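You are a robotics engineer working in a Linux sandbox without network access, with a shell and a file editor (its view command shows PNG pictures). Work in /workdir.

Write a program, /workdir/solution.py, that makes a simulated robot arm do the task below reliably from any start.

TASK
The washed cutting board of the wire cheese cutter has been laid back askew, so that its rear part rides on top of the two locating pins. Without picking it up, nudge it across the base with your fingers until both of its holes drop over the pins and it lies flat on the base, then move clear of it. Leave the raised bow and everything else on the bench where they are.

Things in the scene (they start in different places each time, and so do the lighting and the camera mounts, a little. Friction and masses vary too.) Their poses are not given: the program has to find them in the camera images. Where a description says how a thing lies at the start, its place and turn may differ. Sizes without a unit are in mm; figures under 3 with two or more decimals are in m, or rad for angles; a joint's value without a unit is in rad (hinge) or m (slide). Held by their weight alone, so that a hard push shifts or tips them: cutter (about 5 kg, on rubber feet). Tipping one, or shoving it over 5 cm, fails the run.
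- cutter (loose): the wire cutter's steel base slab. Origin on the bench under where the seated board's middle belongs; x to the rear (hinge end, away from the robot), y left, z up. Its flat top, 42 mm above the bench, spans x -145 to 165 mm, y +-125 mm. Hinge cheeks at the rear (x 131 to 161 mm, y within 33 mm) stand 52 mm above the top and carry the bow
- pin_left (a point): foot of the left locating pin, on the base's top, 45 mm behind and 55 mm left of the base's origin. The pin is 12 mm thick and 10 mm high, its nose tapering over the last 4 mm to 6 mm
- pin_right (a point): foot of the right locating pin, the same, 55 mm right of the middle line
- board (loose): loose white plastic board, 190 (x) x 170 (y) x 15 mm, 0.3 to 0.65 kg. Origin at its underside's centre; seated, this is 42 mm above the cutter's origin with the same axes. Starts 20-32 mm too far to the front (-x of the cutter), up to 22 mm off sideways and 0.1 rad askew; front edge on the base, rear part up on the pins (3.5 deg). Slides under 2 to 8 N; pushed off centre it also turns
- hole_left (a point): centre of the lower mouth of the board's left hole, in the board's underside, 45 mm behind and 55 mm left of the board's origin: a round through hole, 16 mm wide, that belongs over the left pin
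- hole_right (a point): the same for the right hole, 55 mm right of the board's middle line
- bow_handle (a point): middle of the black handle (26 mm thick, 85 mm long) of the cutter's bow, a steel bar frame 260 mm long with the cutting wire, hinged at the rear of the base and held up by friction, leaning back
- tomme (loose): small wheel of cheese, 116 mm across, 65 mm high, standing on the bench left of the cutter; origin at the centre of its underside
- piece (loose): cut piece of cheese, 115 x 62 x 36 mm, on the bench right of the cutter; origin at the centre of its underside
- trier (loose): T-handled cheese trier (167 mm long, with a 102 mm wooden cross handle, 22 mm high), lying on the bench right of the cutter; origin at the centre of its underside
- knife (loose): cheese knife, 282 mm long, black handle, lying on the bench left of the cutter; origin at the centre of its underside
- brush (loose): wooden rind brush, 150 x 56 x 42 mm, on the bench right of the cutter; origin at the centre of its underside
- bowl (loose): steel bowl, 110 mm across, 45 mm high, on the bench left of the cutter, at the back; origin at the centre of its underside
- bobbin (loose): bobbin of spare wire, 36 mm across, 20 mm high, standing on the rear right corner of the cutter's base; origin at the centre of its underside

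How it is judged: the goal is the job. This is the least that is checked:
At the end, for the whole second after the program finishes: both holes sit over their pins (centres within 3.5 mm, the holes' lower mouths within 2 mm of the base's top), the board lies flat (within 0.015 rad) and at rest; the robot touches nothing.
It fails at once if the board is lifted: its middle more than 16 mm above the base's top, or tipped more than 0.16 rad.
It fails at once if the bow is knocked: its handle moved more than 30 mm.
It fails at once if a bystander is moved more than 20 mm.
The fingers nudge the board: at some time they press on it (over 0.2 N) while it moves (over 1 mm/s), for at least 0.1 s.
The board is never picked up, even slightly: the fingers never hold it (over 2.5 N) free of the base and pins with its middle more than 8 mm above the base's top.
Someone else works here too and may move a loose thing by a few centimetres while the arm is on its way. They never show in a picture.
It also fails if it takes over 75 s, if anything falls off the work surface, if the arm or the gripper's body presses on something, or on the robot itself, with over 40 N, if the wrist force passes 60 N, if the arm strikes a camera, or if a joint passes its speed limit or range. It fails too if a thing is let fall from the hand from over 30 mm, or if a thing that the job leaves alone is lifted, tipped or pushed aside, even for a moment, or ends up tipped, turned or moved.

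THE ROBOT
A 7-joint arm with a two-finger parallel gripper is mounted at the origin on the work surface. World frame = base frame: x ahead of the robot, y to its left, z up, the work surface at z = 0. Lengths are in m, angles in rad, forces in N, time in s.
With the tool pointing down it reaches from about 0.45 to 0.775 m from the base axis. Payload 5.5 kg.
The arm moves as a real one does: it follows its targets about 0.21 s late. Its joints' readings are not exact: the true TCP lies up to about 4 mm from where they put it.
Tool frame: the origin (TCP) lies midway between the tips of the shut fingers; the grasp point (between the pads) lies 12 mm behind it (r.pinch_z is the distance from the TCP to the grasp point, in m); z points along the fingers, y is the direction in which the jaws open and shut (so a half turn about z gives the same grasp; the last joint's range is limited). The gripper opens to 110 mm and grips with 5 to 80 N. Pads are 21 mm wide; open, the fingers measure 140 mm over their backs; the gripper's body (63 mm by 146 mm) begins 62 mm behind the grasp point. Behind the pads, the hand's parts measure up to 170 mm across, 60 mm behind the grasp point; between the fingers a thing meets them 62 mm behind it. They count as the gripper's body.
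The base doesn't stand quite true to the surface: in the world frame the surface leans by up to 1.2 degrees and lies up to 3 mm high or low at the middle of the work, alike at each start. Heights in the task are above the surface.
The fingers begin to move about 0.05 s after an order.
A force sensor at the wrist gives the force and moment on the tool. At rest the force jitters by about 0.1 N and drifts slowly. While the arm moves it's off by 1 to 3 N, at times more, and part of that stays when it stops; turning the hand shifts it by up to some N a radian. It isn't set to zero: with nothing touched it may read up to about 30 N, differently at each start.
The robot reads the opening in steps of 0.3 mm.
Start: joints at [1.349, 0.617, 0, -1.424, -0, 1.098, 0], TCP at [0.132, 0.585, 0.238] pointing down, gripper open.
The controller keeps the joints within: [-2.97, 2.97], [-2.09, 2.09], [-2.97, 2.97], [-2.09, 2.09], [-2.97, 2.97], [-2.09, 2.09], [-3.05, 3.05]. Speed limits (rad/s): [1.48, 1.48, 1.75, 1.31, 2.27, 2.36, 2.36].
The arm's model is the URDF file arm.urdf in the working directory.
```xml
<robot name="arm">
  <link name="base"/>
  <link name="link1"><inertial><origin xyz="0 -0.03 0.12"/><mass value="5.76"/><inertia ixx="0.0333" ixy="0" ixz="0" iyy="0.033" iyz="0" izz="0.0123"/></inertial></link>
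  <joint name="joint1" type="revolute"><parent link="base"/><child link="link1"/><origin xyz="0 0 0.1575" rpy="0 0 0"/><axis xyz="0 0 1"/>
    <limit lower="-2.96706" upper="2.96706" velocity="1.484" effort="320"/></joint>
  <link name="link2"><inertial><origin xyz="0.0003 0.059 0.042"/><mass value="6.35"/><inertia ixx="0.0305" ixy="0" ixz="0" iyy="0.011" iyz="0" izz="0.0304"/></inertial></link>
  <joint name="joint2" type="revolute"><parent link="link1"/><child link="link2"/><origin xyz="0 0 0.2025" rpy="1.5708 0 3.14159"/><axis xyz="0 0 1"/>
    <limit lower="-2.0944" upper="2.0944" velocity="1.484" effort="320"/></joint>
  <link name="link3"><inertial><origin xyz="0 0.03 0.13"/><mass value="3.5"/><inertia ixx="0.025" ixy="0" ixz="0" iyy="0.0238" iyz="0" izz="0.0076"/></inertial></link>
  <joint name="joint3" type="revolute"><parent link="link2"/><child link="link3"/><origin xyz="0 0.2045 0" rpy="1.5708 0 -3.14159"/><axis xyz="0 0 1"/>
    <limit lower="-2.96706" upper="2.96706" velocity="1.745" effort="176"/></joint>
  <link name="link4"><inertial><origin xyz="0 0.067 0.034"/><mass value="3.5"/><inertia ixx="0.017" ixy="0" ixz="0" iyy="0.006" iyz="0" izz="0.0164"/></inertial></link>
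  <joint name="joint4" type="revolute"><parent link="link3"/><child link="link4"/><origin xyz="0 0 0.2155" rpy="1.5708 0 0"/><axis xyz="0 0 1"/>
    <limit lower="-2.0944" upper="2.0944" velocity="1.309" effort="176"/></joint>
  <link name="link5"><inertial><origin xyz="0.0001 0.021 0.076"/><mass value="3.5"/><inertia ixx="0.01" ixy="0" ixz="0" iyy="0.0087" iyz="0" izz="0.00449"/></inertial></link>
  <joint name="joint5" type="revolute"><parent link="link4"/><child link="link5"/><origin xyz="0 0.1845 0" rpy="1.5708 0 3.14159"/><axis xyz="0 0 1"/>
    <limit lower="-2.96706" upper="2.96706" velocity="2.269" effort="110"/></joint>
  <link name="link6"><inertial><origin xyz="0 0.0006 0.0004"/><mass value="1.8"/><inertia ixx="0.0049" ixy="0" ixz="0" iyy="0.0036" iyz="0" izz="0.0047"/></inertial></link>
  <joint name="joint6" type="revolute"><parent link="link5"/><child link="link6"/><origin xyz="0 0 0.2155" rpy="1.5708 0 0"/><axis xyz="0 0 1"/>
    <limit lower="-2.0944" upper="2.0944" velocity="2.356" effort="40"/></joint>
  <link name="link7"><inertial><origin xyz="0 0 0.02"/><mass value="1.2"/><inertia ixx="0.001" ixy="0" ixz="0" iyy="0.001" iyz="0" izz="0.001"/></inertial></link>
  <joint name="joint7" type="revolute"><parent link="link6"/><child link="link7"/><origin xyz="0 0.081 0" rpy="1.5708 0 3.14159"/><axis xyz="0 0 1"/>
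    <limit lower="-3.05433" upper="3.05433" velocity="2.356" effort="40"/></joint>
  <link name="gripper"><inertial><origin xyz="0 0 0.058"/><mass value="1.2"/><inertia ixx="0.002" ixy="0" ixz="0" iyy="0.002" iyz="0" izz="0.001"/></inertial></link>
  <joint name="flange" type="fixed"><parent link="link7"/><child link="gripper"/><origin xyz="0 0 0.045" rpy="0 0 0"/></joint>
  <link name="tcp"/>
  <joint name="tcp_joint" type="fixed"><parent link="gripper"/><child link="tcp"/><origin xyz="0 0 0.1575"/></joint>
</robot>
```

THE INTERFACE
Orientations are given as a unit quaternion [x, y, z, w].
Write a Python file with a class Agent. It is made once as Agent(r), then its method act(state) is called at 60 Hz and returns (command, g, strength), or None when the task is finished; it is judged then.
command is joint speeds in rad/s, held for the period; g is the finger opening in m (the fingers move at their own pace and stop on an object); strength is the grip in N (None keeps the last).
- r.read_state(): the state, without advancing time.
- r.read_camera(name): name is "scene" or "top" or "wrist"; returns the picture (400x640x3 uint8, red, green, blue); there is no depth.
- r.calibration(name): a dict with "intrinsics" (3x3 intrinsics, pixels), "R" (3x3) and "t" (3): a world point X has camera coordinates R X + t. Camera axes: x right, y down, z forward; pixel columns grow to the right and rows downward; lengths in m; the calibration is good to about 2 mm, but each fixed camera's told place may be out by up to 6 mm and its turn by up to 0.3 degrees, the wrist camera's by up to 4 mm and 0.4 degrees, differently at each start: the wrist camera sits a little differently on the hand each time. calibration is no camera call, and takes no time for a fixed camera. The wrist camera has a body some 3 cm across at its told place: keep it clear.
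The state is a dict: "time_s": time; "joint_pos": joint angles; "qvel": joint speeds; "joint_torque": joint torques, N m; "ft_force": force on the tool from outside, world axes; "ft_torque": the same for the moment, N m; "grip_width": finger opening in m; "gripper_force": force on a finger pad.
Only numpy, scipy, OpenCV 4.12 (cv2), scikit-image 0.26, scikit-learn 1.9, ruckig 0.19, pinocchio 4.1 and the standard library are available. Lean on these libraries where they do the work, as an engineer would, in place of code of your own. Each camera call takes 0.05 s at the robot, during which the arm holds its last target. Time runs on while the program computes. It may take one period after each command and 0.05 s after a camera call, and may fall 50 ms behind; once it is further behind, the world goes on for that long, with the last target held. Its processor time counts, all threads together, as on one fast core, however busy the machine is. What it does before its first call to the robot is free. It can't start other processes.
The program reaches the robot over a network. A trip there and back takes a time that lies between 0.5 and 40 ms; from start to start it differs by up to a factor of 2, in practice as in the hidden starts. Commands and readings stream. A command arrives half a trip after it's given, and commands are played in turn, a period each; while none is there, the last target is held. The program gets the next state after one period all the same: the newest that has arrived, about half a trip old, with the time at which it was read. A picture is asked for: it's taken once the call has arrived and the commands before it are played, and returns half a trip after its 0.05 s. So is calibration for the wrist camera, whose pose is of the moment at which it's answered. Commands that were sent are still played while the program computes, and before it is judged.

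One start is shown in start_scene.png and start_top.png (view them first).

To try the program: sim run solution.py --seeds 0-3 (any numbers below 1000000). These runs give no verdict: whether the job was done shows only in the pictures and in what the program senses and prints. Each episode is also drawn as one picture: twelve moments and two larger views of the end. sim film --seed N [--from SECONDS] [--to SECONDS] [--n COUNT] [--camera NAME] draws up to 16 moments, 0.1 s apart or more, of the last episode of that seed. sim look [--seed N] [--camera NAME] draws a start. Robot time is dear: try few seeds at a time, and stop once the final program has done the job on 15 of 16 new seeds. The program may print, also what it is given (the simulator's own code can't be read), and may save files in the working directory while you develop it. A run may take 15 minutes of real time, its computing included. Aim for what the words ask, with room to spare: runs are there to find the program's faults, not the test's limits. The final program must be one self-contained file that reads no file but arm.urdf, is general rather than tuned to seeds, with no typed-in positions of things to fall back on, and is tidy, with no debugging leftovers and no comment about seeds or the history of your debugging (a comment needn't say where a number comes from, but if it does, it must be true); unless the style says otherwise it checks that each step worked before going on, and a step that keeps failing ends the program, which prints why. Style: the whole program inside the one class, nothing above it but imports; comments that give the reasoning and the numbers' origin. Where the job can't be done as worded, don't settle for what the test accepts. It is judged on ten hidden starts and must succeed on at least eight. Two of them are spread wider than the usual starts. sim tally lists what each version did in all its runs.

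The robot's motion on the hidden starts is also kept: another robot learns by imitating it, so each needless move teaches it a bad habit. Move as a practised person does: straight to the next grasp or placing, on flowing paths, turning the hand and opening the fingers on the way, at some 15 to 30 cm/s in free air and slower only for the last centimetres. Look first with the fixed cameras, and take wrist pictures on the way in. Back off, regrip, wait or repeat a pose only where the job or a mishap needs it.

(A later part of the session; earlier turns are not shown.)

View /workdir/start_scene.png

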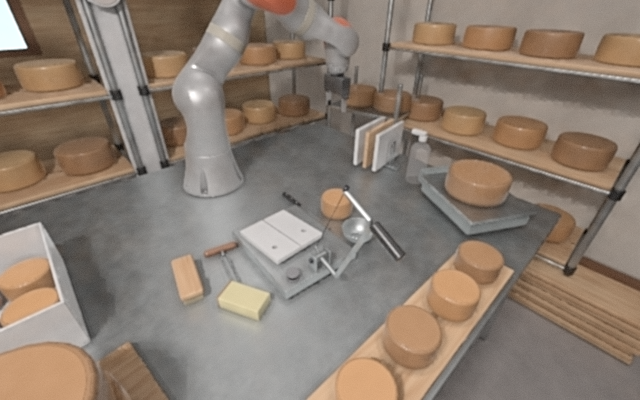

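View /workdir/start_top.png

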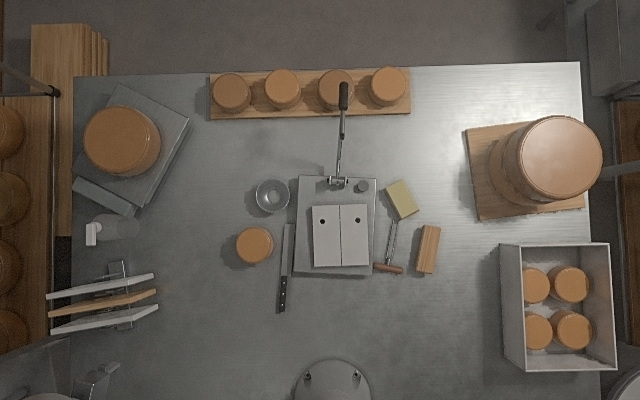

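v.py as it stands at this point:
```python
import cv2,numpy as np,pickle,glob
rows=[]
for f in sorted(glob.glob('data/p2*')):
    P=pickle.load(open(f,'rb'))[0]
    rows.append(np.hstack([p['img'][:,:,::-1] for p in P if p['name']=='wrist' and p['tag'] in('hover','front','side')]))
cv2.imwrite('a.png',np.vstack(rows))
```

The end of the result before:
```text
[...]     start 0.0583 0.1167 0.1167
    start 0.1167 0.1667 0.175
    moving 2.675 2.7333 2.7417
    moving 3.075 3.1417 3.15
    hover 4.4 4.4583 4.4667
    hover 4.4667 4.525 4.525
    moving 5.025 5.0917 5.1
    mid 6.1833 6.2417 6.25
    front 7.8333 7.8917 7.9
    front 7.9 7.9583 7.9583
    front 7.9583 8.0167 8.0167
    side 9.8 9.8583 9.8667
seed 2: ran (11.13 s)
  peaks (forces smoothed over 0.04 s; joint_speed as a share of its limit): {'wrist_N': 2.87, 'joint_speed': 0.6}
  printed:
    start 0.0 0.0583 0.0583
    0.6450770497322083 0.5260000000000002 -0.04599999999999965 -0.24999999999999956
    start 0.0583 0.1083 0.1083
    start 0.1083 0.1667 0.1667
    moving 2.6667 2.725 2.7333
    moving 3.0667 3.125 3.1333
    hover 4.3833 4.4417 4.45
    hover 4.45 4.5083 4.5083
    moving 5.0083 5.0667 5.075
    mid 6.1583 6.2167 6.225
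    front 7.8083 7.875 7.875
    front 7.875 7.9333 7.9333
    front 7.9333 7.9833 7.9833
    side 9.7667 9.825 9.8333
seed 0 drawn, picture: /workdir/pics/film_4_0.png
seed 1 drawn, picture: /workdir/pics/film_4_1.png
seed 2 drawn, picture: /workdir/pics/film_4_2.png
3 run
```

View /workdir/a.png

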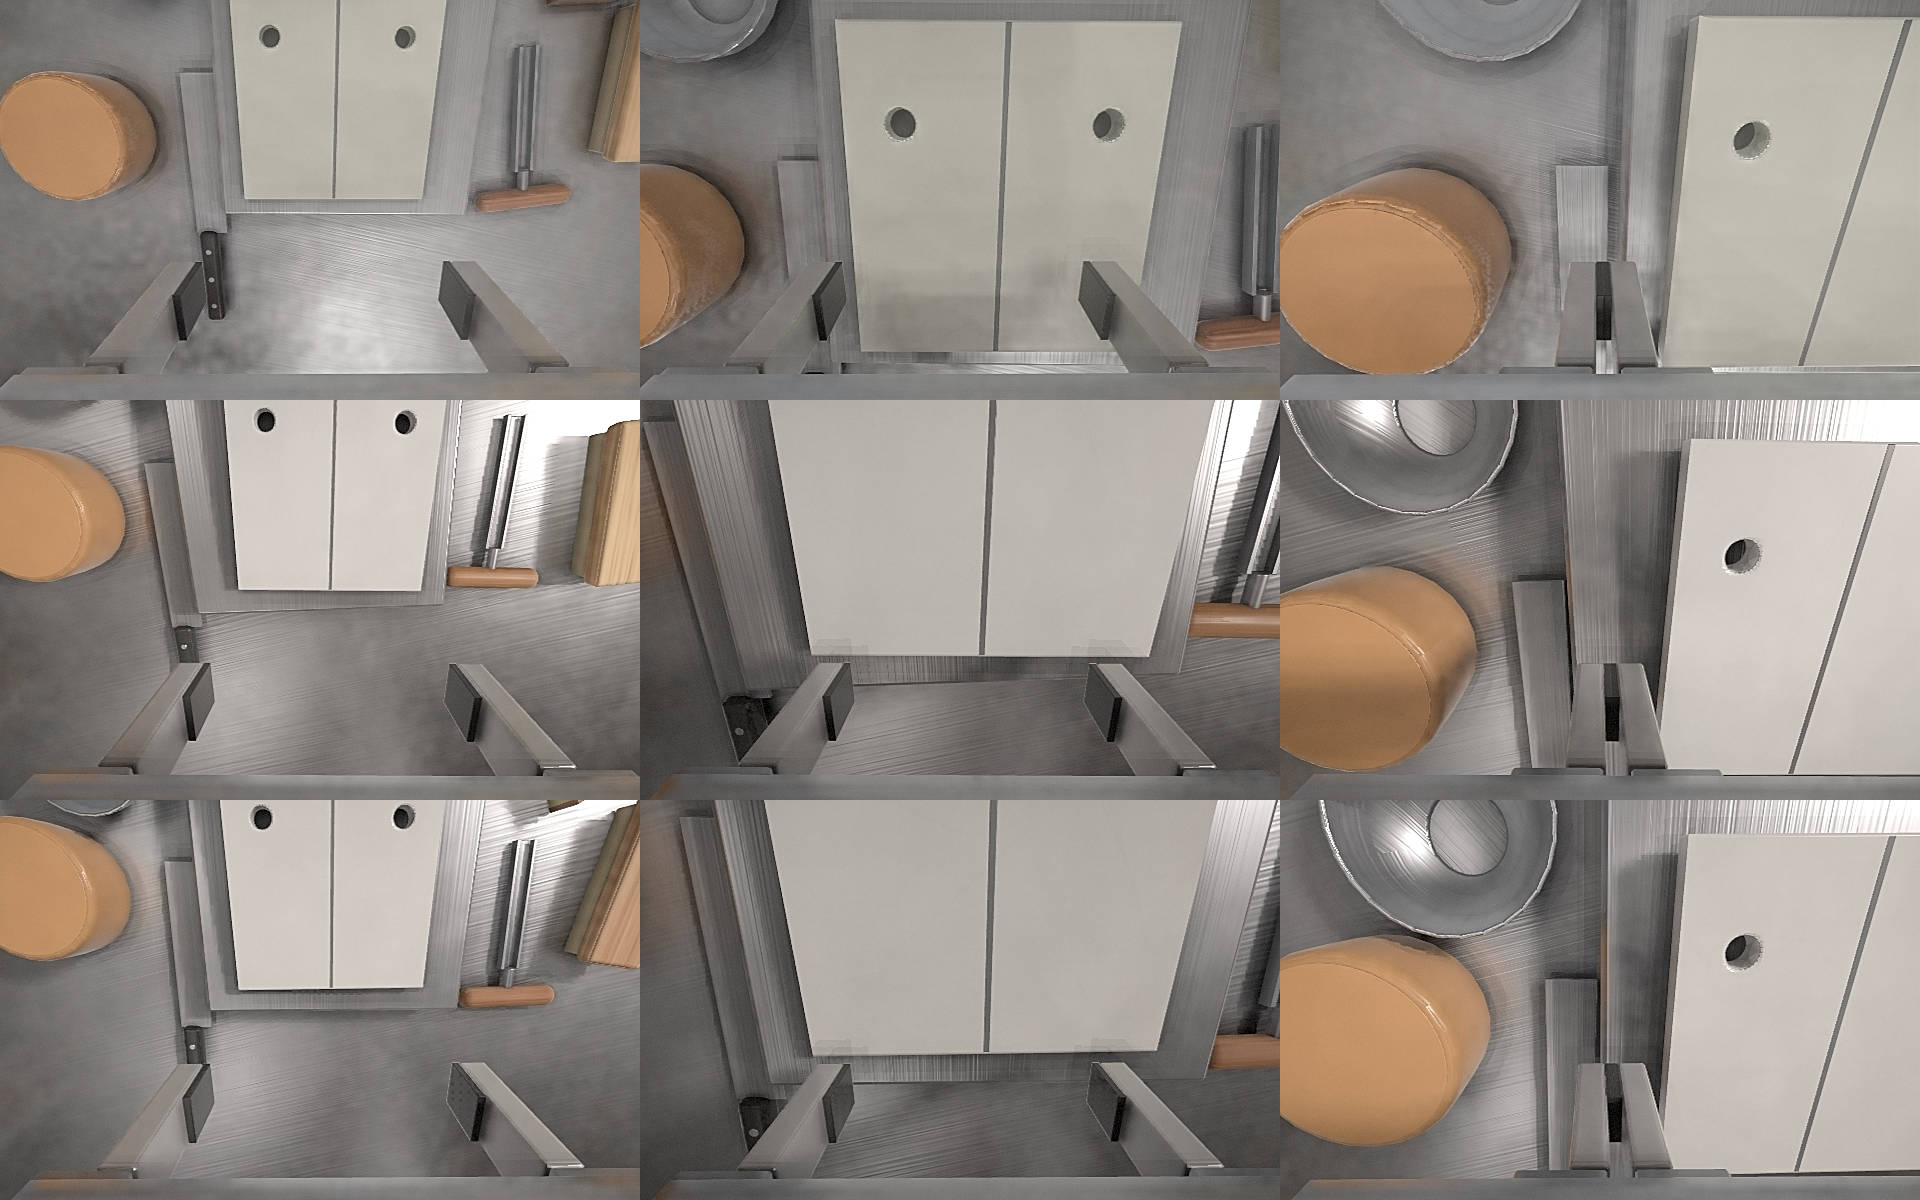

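```bash
cd /workdir; cat > v.py <<'E'
import cv2,numpy as np,pickle,glob
np.set_printoptions(precision=4,suppress=True,linewidth=150)
F=sorted(glob.glob('data/p2*'));rows=[]
for f in F:
    P,L,b=pickle.load(open(f,'rb'));print(b)
    for p in P:
        if p['name']=='wrist':
            C=np.eye(4);C[:3,:3]=p['cal']['R'];C[:3,3]=p['cal']['t'];X=np.linalg.inv(C@p['T'])
            print(p['tag'],X[:3,3],cv2.Rodrigues(X[:3,:3].copy())[0].ravel(),p['w'],p['cal']['intrinsics'][[0,0,1],[0,2,2]])
    t=np.array([l[0]['time_s'] for l in L]);q=np.array([l[0]['joint_pos'] for l in L]);qc=np.array([l[1] for l in L]);ff=np.array([l[0]['ft_force'] for l in L]);qv=np.array([l[0]['qvel'] for l in L])
    if f==F[1]:
        for i in range(140,200,1):print(i,t[i],qc[i,0].round(4),q[i,0].round(4),((qc[i,0]-qc[i-1,0])*60).round(3),qv[i,0].round(3))
        print((ff-ff[0])[::20]); print(X)
    rows.append(np.hstack([p['img'][:,:,::-1] for p in P if p['tag']=='moving' or (p['tag'],p['name'])==('hover','top')][1:]))
cv2.imwrite('a.png',np.vstack(rows))
P=pickle.load(open(F[0],'rb'))[0];Q=pickle.load(open(F[1],'rb'))[0]
cv2.imwrite('b.png',np.vstack([cv2.resize([p for p in R if p['tag']=='mid'][0]['img'][:330,:,::-1],None,fx=2.4,fy=2.4,interpolation=cv2.INTER_CUBIC) for R in(P,Q)]))
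E
python3 v.py; python3 -c "import matplotlib"
```

View /workdir/a.png

View /workdir/b.png

```text
(np.float64(0.4580000000000002), np.float64(0.15000000000000052), np.float64(0.23000000000000087))
start [-0.0831  0.0048 -0.1388] [-0.2578  0.2575 -1.5557] 0.1104 [337.7178 316.7481 202.4552]
moving [-0.0829  0.0069 -0.1387] [-0.2579  0.2586 -1.5594] 0.110055 [337.7178 316.7481 202.4552]
moving [-0.083   0.0061 -0.1389] [-0.2577  0.2578 -1.558 ] 0.110055 [337.7178 316.7481 202.4552]
hover [-0.0831  0.0048 -0.1388] [-0.2578  0.2575 -1.5557] 0.110055 [337.7178 316.7481 202.4552]
moving [-0.0827  0.0048 -0.1394] [-0.2588  0.2588 -1.5555] 0.110055 [337.7178 316.7481 202.4552]
mid [-0.0831  0.0048 -0.1388] [-0.2578  0.2575 -1.5557] 0.110055 [337.7178 316.7481 202.4552]
front [-0.0831  0.0048 -0.1388] [-0.2578  0.2575 -1.5557] 0.110055 [337.7178 316.7481 202.4552]
side [-0.0831  0.0048 -0.1389] [-0.2578  0.2575 -1.5557] 0.000345 [337.7178 316.7481 202.4552]
(np.float64(0.5260000000000002), np.float64(-0.04599999999999965), np.float64(-0.24999999999999956))
start [-0.0831  0.0048 -0.1388] [-0.2578  0.2575 -1.5557] 0.1104 [337.7178 316.7481 202.4552]
moving [-0.0827  0.0076 -0.1393] [-0.2568  0.2574 -1.5612] 0.110055 [337.7178 316.7481 202.4552]
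moving [-0.0831  0.0048 -0.1388] [-0.2578  0.2575 -1.5557] 0.110055 [337.7178 316.7481 202.4552]
hover [-0.0831  0.0048 -0.1388] [-0.2578  0.2575 -1.5557] 0.110055 [337.7178 316.7481 202.4552]
moving [-0.0831  0.0048 -0.1388] [-0.2578  0.2575 -1.5557] 0.110055 [337.7178 316.7481 202.4552]
mid [-0.0831  0.0048 -0.1388] [-0.2578  0.2575 -1.5557] 0.110055 [337.7178 316.7481 202.4552]
front [-0.0831  0.0048 -0.1388] [-0.2578  0.2575 -1.5557] 0.110055 [337.7178 316.7481 202.4552]
side [-0.0831  0.0048 -0.1388] [-0.2578  0.2575 -1.5557] 0.000345 [337.7178 316.7481 202.4552]
140 2.5 0.2817 0.4504 -0.746 -0.859
141 2.5167 0.2694 0.4361 -0.732 -0.85
142 2.5333 0.2575 0.422 -0.718 -0.843
143 2.55 0.2457 0.408 -0.704 -0.833
144 2.5667 0.2342 0.3941 -0.69 -0.825
145 2.5833 0.223 0.3804 -0.675 -0.815
146 2.6 0.212 0.3669 -0.66 -0.805
147 2.6167 0.2012 0.3535 -0.645 -0.795
148 2.6333 0.1907 0.3404 -0.63 -0.782
149 2.65 0.1805 0.3274 -0.615 -0.77
150 2.6667 0.1705 0.3146 -0.6 -0.758
151 2.75 0.1608 0.2542 -0.583 -0.668
152 2.7667 0.1513 0.2435 -0.568 -0.614
153 2.7833 0.1421 0.2338 -0.552 -0.555
154 2.8 0.1331 0.225 -0.537 -0.498
155 2.8167 0.1244 0.217 -0.522 -0.462
156 2.8333 0.116 0.2094 -0.507 -0.443
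157 2.85 0.1078 0.2021 -0.492 -0.44
158 2.8667 0.0998 0.1948 -0.477 -0.441
159 2.8833 0.0921 0.1874 -0.462 -0.444
160 2.9 0.0847 0.1799 -0.447 -0.451
161 2.9167 0.0775 0.1723 -0.433 -0.454
162 2.9333 0.0705 0.1647 -0.418 -0.459
163 2.95 0.0638 0.157 -0.404 -0.463
164 2.9667 0.0573 0.1493 -0.39 -0.464
165 2.9833 0.051 0.1415 -0.376 -0.463
166 3.0 0.045 0.1338 -0.362 -0.46
167 3.0167 0.0392 0.1262 -0.348 -0.457
168 3.0333 0.0336 0.1186 -0.335 -0.451
169 3.05 0.0283 0.1111 -0.321 -0.443
170 3.0667 0.0231 0.1038 -0.308 -0.435
171 3.15 0.0182 0.0695 -0.295 -0.373
172 3.1667 0.0135 0.0635 -0.282 -0.343
173 3.1833 0.009 0.0581 -0.27 -0.309
174 3.2 0.0047 0.0532 -0.258 -0.277
175 3.2167 0.0006 0.0488 -0.246 -0.254
176 3.2333 -0.0033 0.0447 -0.234 -0.242
177 3.25 -0.007 0.0407 -0.222 -0.236
178 3.2667 -0.0105 0.0367 -0.211 -0.234
179 3.2833 -0.0138 0.0328 -0.199 -0.232
180 3.3 -0.017 0.029 -0.188 -0.232
181 3.3167 -0.0199 0.0251 -0.178 -0.232
182 3.3333 -0.0227 0.0212 -0.167 -0.231
183 3.35 -0.0253 0.0174 -0.157 -0.228
184 3.3667 -0.0278 0.0136 -0.147 -0.225
185 3.3833 -0.03 0.0099 -0.137 -0.222
186 3.4 -0.0322 0.0062 -0.128 -0.216
187 3.4167 -0.0342 0.0027 -0.118 -0.211
188 3.4333 -0.036 -0.0008 -0.11 -0.203
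189 3.45 -0.0377 -0.0042 -0.101 -0.198
190 3.4667 -0.0392 -0.0074 -0.093 -0.19
191 3.4833 -0.0406 -0.0105 -0.085 -0.183
192 3.5 -0.0419 -0.0135 -0.077 -0.174
193 3.5167 -0.043 -0.0164 -0.069 -0.166
194 3.5333 -0.0441 -0.0191 -0.062 -0.157
195 3.55 -0.045 -0.0217 -0.055 -0.15
196 3.5667 -0.0458 -0.0241 -0.049 -0.142
197 3.5833 -0.0465 -0.0264 -0.043 -0.134
198 3.6 -0.0472 -0.0285 -0.037 -0.125
199 3.6167 -0.0477 -0.0306 -0.032 -0.118
[[ 0.      0.      0.    ]
 [-0.1233  0.1474 -0.0028]
 [-0.2609  0.1367  0.2692]
 [-0.8659  0.0586  0.1975]
 [ 0.4718 -0.4868 -1.138 ]
 [ 0.8406  0.0721 -0.7633]
 [-1.7603  0.2156 -0.4551]
 [ 0.0769 -0.801   0.5033]
 [-2.4933  1.1738 -0.8148]
 [-0.7143 -1.2862  0.2387]
 [-0.8424 -1.2181  0.1545]
 [-0.9025 -0.3976  0.1167]
 [-0.8228 -0.5046  0.1534]
 [-0.5418 -0.3189  0.7999]
 [-1.5176 -0.8573 -0.4911]
 [-1.6311 -0.1145 -1.0458]
 [-0.9409 -0.4428  0.0882]
 [-0.997  -0.2878  0.1665]
 [-0.4875 -0.6229  0.4403]
 [-0.6465 -0.5614  1.2225]
 [-0.8401 -0.3755 -0.5088]
 [-0.9347 -0.3856  0.0576]
 [-1.0185 -0.2572  0.0279]
 [-1.3822 -1.0297 -0.1264]
 [ 0.6283 -1.1806 -1.6091]
 [ 0.2829 -0.3404 -0.0972]
 [-0.7986 -0.0748  0.2842]
 [-1.1147 -0.5745  0.1108]]
[[-0.0003  0.9466  0.3225 -0.0831]
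 [-1.     -0.0003  0.0001  0.0048]
 [ 0.0002 -0.3225  0.9466 -0.1388]
 [ 0.      0.      0.      1.    ]]
(np.float64(0.5540000000000003), np.float64(-0.02199999999999963), np.float64(-0.24999999999999956))
start [-0.0831  0.0048 -0.1389] [-0.2578  0.2575 -1.5557] 0.1104 [337.7178 316.7481 202.4552]
moving [-0.0831  0.0048 -0.1389] [-0.2578  0.2575 -1.5557] 0.110055 [337.7178 316.7481 202.4552]
moving [-0.0831  0.0048 -0.1388] [-0.2578  0.2575 -1.5557] 0.110055 [337.7178 316.7481 202.4552]
hover [-0.0831  0.0048 -0.1389] [-0.2578  0.2575 -1.5557] 0.110055 [337.7178 316.7481 202.4552]
moving [-0.0833  0.0048 -0.14  ] [-0.2578  0.2575 -1.5557] 0.110055 [337.7178 316.7481 202.4552]
mid [-0.0831  0.0049 -0.1389] [-0.2578  0.2575 -1.5557] 0.110055 [337.7178 316.7481 202.4552]
front [-0.0831  0.0049 -0.1389] [-0.2578  0.2575 -1.5557] 0.110055 [337.7178 316.7481 202.4552]
side [-0.0831  0.0048 -0.1388] [-0.2578  0.2575 -1.5557] 0.000345 [337.7178 316.7481 202.4552]
Traceback (most recent call last):
  File "<string>", line 1, in <module>
    import matplotlib
ModuleNotFoundError: No module named 'matplotlib'
```

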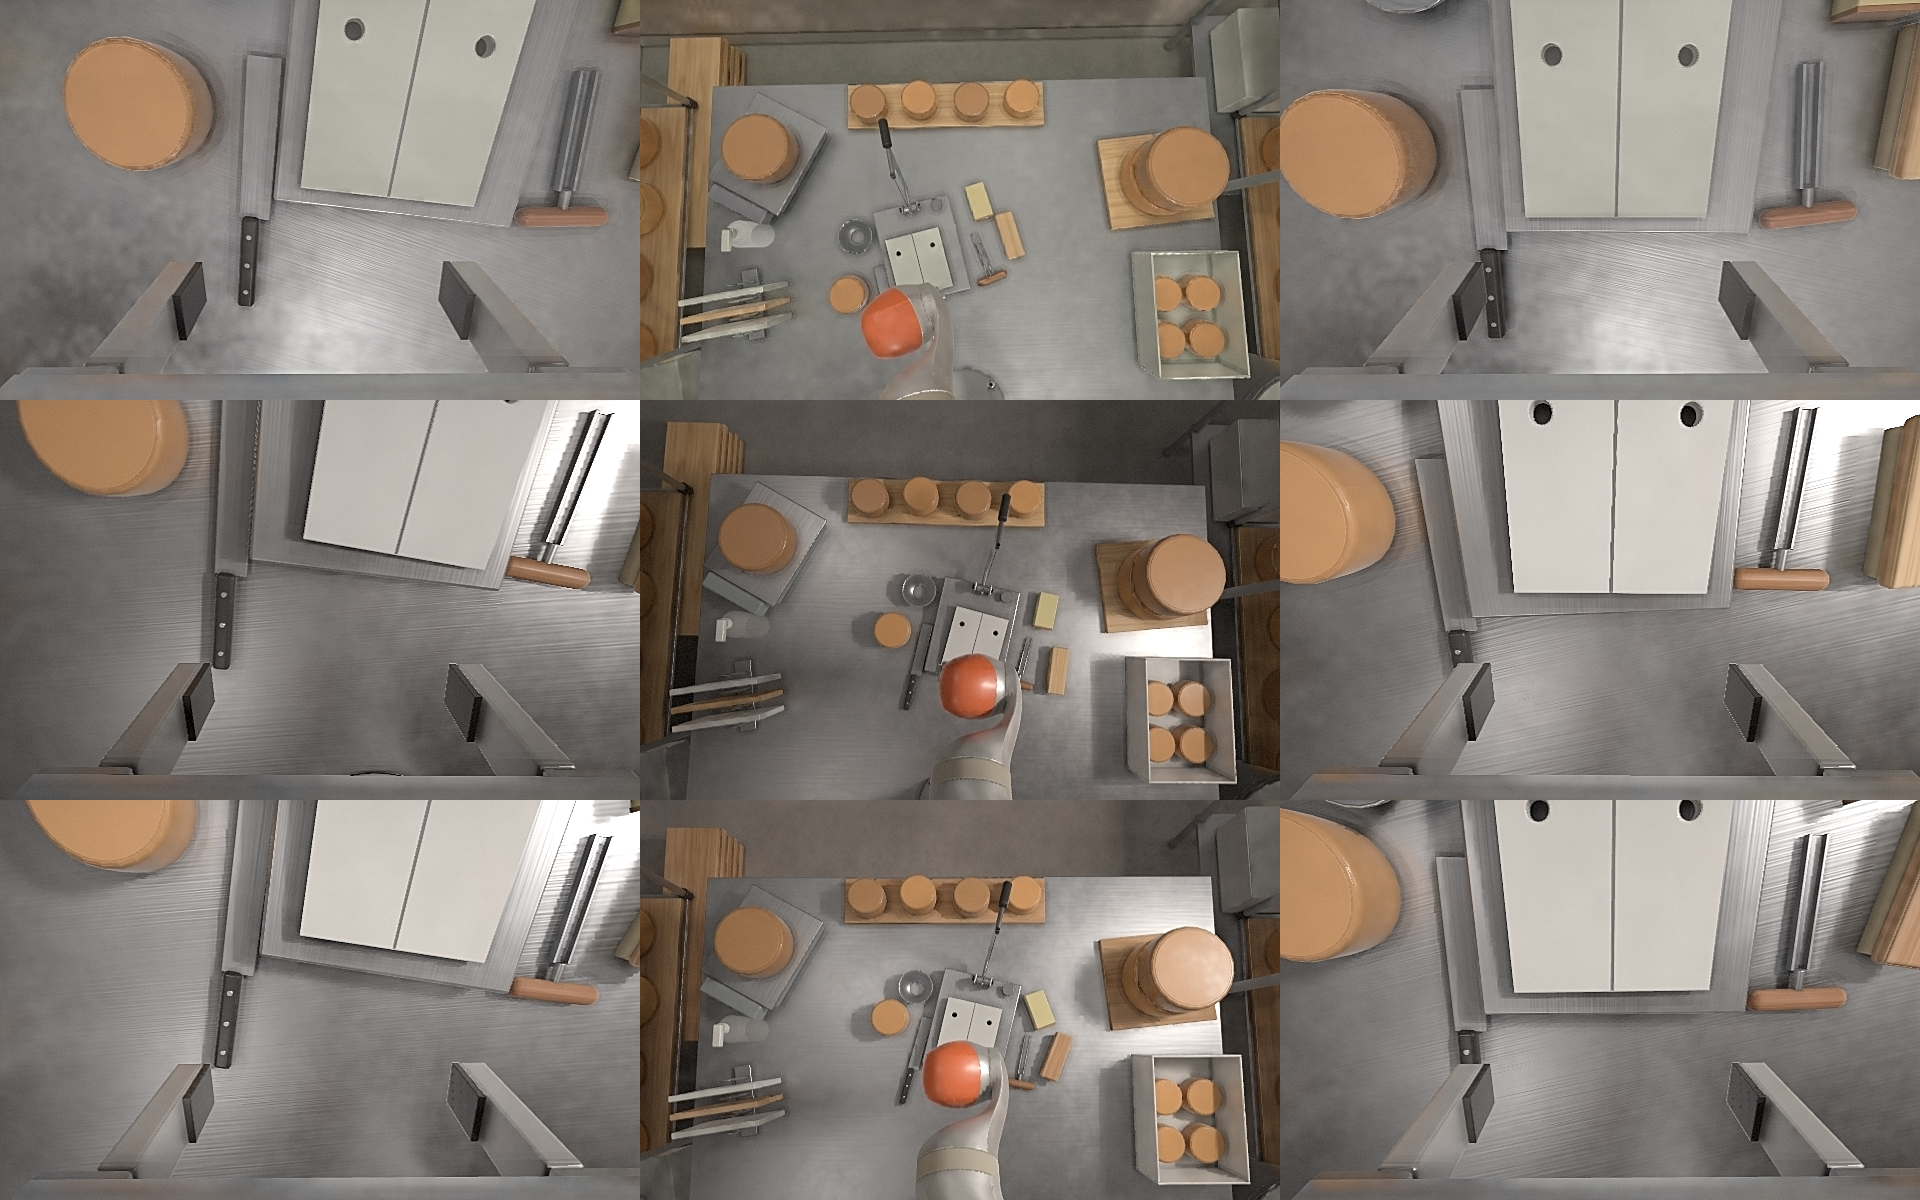

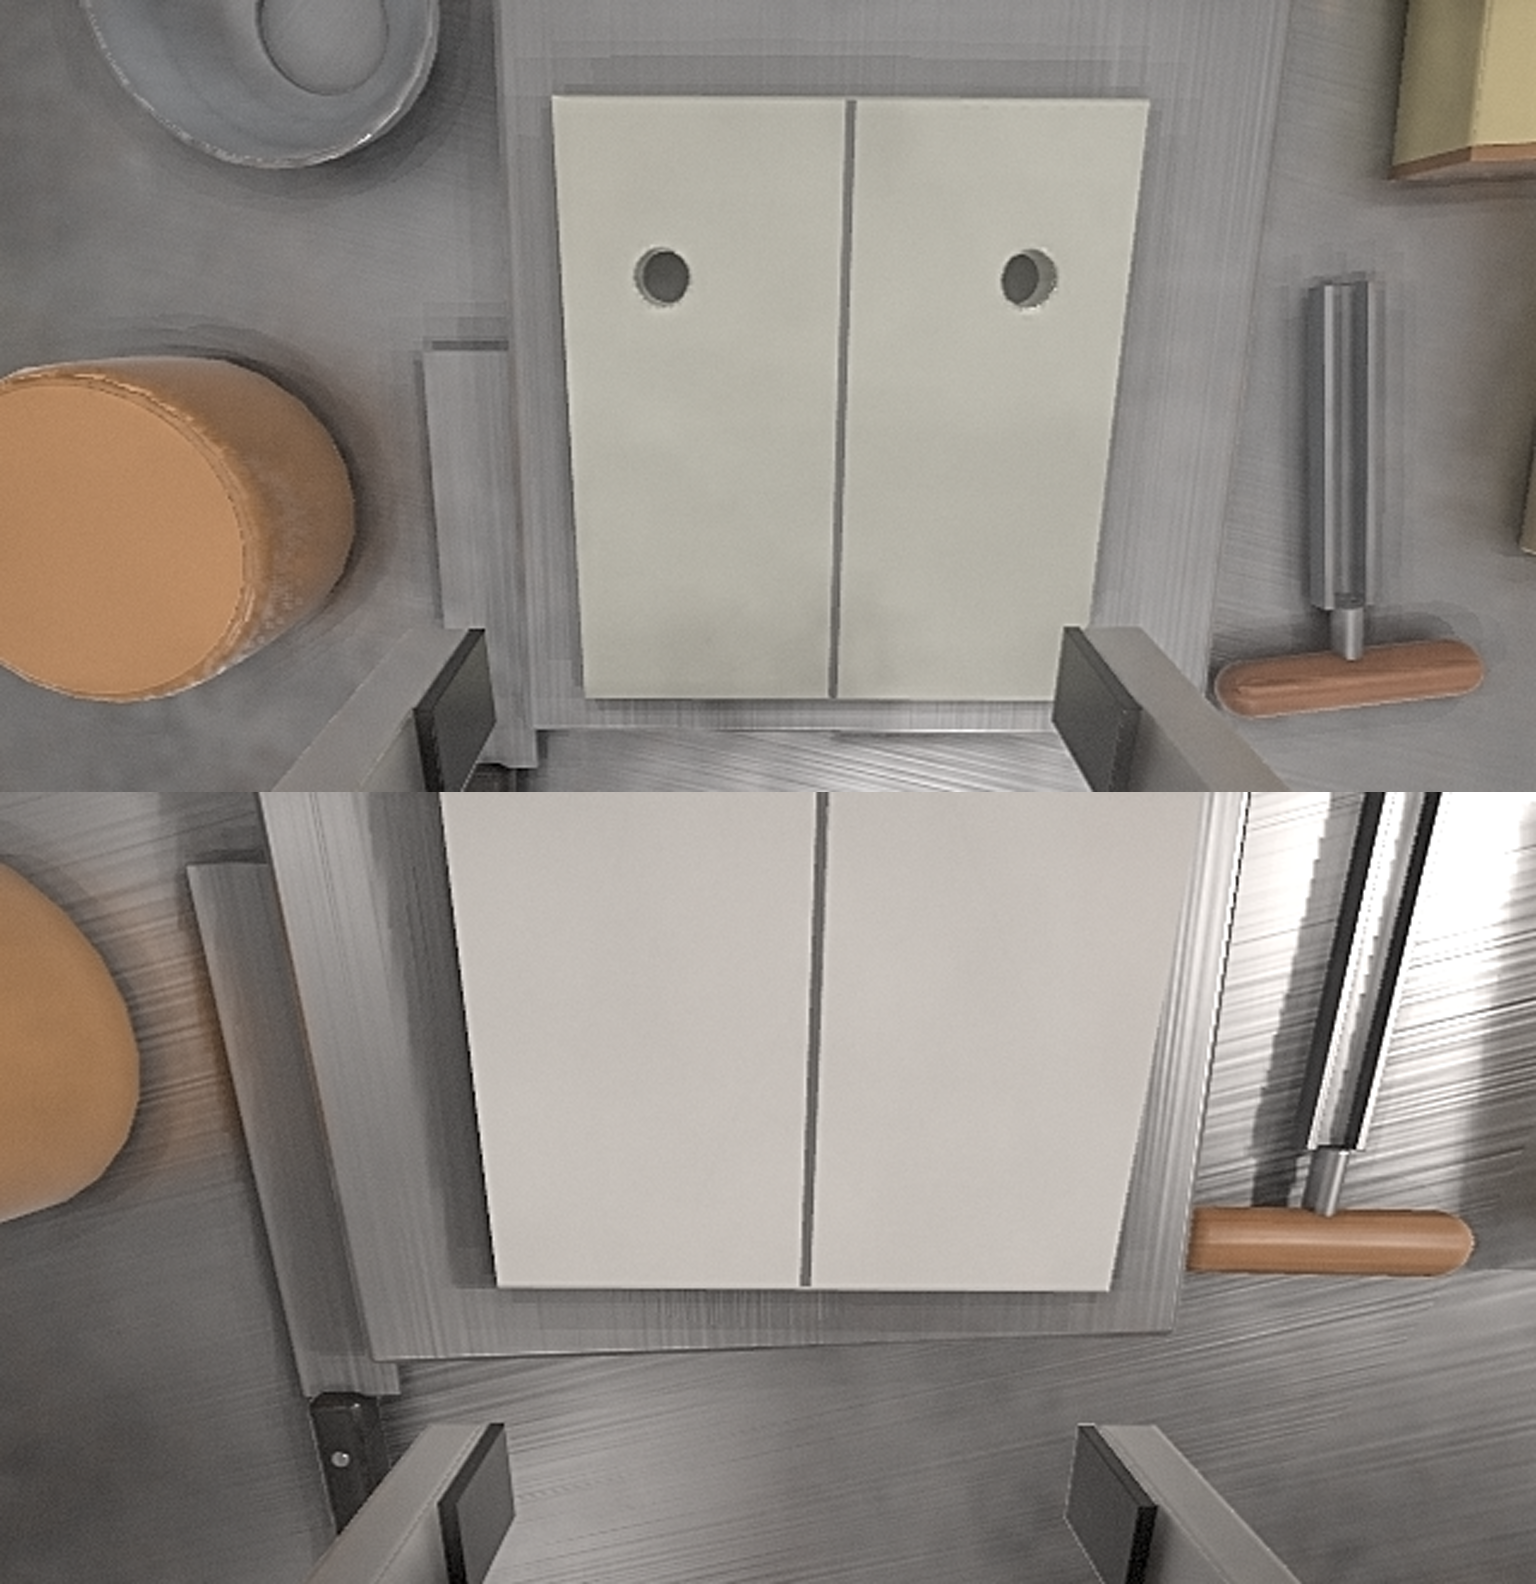

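```bash
cd /workdir; cat > e1.py <<'E'
import cv2,numpy as np,pickle,glob,pinocchio as pin
from scipy.optimize import least_squares
from scipy.ndimage import gaussian_filter1d as gf
np.set_printoptions(precision=2,suppress=True,linewidth=170)
def T(p):
    M=np.eye(4);M[:3,:3]=pin.rpy.rpyToMatrix(*p[3:6]);M[:3,3]=p[:3];return M
def proj(K,M,P):
    c=P@M[:3,:3].T+M[:3,3];return (c/c[...,2:])@K[:2].T
L=[((-.09,.085),(.09,.085),(0,1)),((-.09,-.085),(.09,-.085),(0,-1)),((-.095,-.08),(-.095,.08),(-1,0)),((.095,-.08),(.095,.08),(1,0)),((-.09,0),(.09,0),(0,1))]
rows=[]
for f in sorted(glob.glob('data/p2*')):
    P,_,b=pickle.load(open(f,'rb'));p=np.array([b[0],b[1],.063,0,-.061,b[2]]);row=[]
    for v in P:
        if v['name']=='scene' or (v['name']=='top')!=(v['tag']=='start'):continue
        K=v['cal']['intrinsics'];C=np.eye(4);C[:3,:3]=v['cal']['R'];C[:3,3]=v['cal']['t'];g=v['img'].astype(np.float32).mean(2);p0=p.copy()
        for w in ((22,8,3,3) if v['name']=='wrist' else (3,2)):
            X=[];U=[];N=[];I=[];M=C@T(p);o=np.linalg.inv(M)[:3,3]
            for i,(a,c,n) in enumerate(L):
                if i<4 and (o[:2]-a)@n>0.02 and v['name']=='wrist':continue
                x=np.c_[np.linspace(a,c,60),np.zeros(60)];u=proj(K,M,x);d=u[-1]-u[0];d/=np.linalg.norm(d);nn=np.array([d[1],-d[0]]);nn*=np.sign(nn@(proj(K,M,x[30]+np.r_[n,0]*.001)-u[30]))
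                ok=(u[:,0]>5)&(u[:,0]<635)&(u[:,1]>5)&(u[:,1]<(258 if v['name']=='wrist' else 395));s=np.arange(-w-3,w+3,.1)
                q=(u[:,None]+s[:,None]*nn).astype(np.float32);pr=cv2.remap(g,q[...,0],q[...,1],cv2.INTER_LINEAR,borderMode=cv2.BORDER_REPLICATE)
                r=-gf(pr,7,order=1) if i<4 else gf(pr,max(8,10*.0015*K[0,0]/o[2]),order=2)
                k=r[:,30:-30].argmax(1)+30;X+=list(x[ok]);U+=list((u+s[k,None]*nn)[ok]);N+=[nn]*ok.sum();I+=[i]*ok.sum()
            X,U,N,I=map(np.array,(X,U,N,I))
            if len(X)<20:break
            res=lambda p:np.r_[((proj(K,C@T(p),X)-U)*N).sum(1),(p-p0)/[.01,.01,.01,.02,.02,.05]*.5]
            p=least_squares(res,p,loss='cauchy',f_scale=.5 if w<5 else 2,x_scale=.01).x
        if len(X)<20:continue
        r=res(p)[:-6];print(v['name'],v['tag'],p*1000,[ (np.median(r[I==i]).round(2).item(),r[I==i].std().round(2).item()) for i in range(5) if (I==i).any()])
        if v['tag']=='front':print(r[I==0][::2],r[I==1][::2])
        M=C@T(p)@T([-.095,0,-.015,0,.061,0]);s=.0007
        H=K@np.c_[-M[:3,1]*s,-M[:3,0]*s,(M@[.31,.16,0,1])[:3]]
        if v['tag'] in('start','hover','mid','front'):
            im=cv2.warpPerspective(np.log(g+10),H,(460,520),flags=cv2.INTER_CUBIC|cv2.WARP_INVERSE_MAP);row.append(np.clip(128+500*(im-cv2.GaussianBlur(im,(0,0),5)),0,255))
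    rows.append(np.hstack(row))
cv2.imwrite('a.png',np.vstack(rows))
E
python3 e1.py
```

View /workdir/a.png

```text
top start [455.75 149.41  63.32  19.02 -87.91 232.52] [(-0.0, 0.13), (-0.04, 0.1), (0.0, 0.11), (0.0, 0.14), (-0.01, 0.13)]
wrist moving [462.2  142.3   67.13 131.02 374.89 165.73] [(0.14, 2.04), (-0.18, 1.75), (0.13, 2.19)]
wrist moving [420.41 126.42  79.23 104.66 -28.52 193.96] [(-1.56, 2.5), (0.03, 0.95), (0.34, 1.7), (-0.0, 1.89), (0.14, 1.16)]
wrist hover [411.47 129.63  61.96  16.71 -65.92 225.61] [(-0.09, 1.1), (-0.01, 0.69), (0.69, 1.81), (-0.01, 1.89), (0.06, 0.9)]
wrist moving [405.69 129.09  57.17  22.55 -75.7  225.56] [(-0.01, 0.99), (0.0, 0.79), (-0.01, 1.86), (-0.0, 0.87)]
wrist mid [401.73 127.07  61.67  18.65 -60.36 224.74] [(0.01, 0.12), (0.02, 0.13), (-0.09, 1.89), (0.01, 0.09)]
wrist front [401.83 126.65  61.79  17.5  -58.53 223.94] [(-0.0, 0.12), (-0.02, 0.13), (-0.55, 1.93), (0.0, 0.09)]
[-0.07  0.13  0.12  0.02 -0.09  0.01  0.2   0.2  -0.01 -0.01 -0.12] [-0.13  0.08 -0.02  0.08 -0.02 -0.12  0.09  0.19  0.09 -0.21  0.09]
top start [ 524.98  -47.09   65.17    4.01  -64.31 -250.36] [(0.0, 0.13), (-0.0, 0.12), (0.01, 0.1), (-0.0, 0.13), (-0.0, 0.17)]
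wrist moving [516.57 -58.46  45.9   12.22 -63.58 -49.25] [(-0.1, 2.23), (-0.56, 2.01), (0.16, 2.31)]
wrist moving [ 516.39  -63.42   68.99 -181.24   52.31 -273.88] [(0.08, 0.42), (0.0, 0.57), (0.02, 0.46), (-1.18, 1.44)]
wrist hover [ 521.96  -53.97   84.58 -169.02   93.   -225.72] [(-0.01, 0.14), (-0.35, 1.18), (-0.02, 0.57), (-1.58, 2.06)]
wrist moving [ 520.13  -53.41   74.28 -158.24   82.79 -225.26] [(0.03, 0.23), (-0.48, 1.14), (-0.02, 0.7), (-2.14, 2.09)]
wrist mid [ 519.51  -52.39   72.91 -118.18   57.13 -223.04] [(0.01, 0.16), (-0.35, 1.16), (-0.01, 0.81), (-1.84, 1.99)]
wrist front [ 519.08  -51.99   74.86 -144.53  -47.21 -261.4 ] [(0.01, 0.13), (0.03, 1.6), (0.12, 1.95), (0.0, 0.13)]
[ 0.09  0.18 -0.03 -0.04 -0.05  0.04  0.23  0.01  0.   -0.01 -0.13  0.06  0.05 -0.17 -0.18 -0.1 ] [ 3.09  3.82 -2.14  1.09 -0.88 -0.35 -0.93  0.69  0.01  0.03 -0.26 -0.45  0.86 -0.14  1.16  1.45]
wrist side [ 514.97  -43.35   72.71 -142.25   53.84 -344.78] [(-0.53, 1.93), (-0.14, 2.01), (-0.01, 0.12)]
top start [ 552.13  -22.57   67.63    5.17  -62.79 -237.15] [(-0.0, 0.13), (-0.0, 0.11), (-0.01, 0.09), (-0.0, 0.16), (-0.0, 0.17)]
wrist moving [ 542.05  -53.61   52.06   12.46  -51.83 -280.3 ] [(-0.01, 0.68), (-0.02, 0.23), (-0.01, 0.09)]
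wrist moving [ 544.38  -38.94   64.81   12.46  -76.44 -265.5 ] [(0.0, 0.19), (0.08, 0.55), (0.0, 0.16), (0.0, 0.19)]
wrist hover [ 542.16  -26.53   65.24   20.88  -63.48 -243.21] [(0.0, 0.16), (-0.07, 0.5), (0.01, 0.14), (-0.09, 0.12)]
wrist moving [ 541.13  -26.42   58.74   20.22  -63.38 -243.41] [(0.01, 0.15), (-0.0, 0.33), (0.0, 0.14), (-0.1, 0.12)]
wrist mid [ 542.47  -27.54   64.27   21.49  -53.44 -242.84] [(-0.01, 0.13), (0.0, 1.22), (-0.0, 0.15), (-0.0, 0.07)]
wrist front [ 542.63  -28.24   64.12   20.41  -53.6  -243.56] [(-0.02, 0.13), (-0.01, 0.99), (-0.0, 0.19), (0.01, 0.06)]
[-0.02 -0.02  0.18  0.08 -0.12  0.18 -0.12  0.18 -0.12 -0.12 -0.02 -0.02  0.18  0.18 -0.22 -0.12 -0.02] [-0.19  0.11  0.   -0.   -0.1  -0.11 -0.01 -0.02 -0.12  0.18  0.07  0.07 -0.04  0.16  0.46 -2.95 -2.35]
wrist side [ 541.39  -27.48   63.62   20.83  -51.13 -245.58] [(-0.1, 0.76), (-0.01, 0.09)]
[ WARN:0@1.370] global loadsave.cpp:1063 imwrite_ Unsupported depth image for selected encoder is fallbacked to CV_8U.
```

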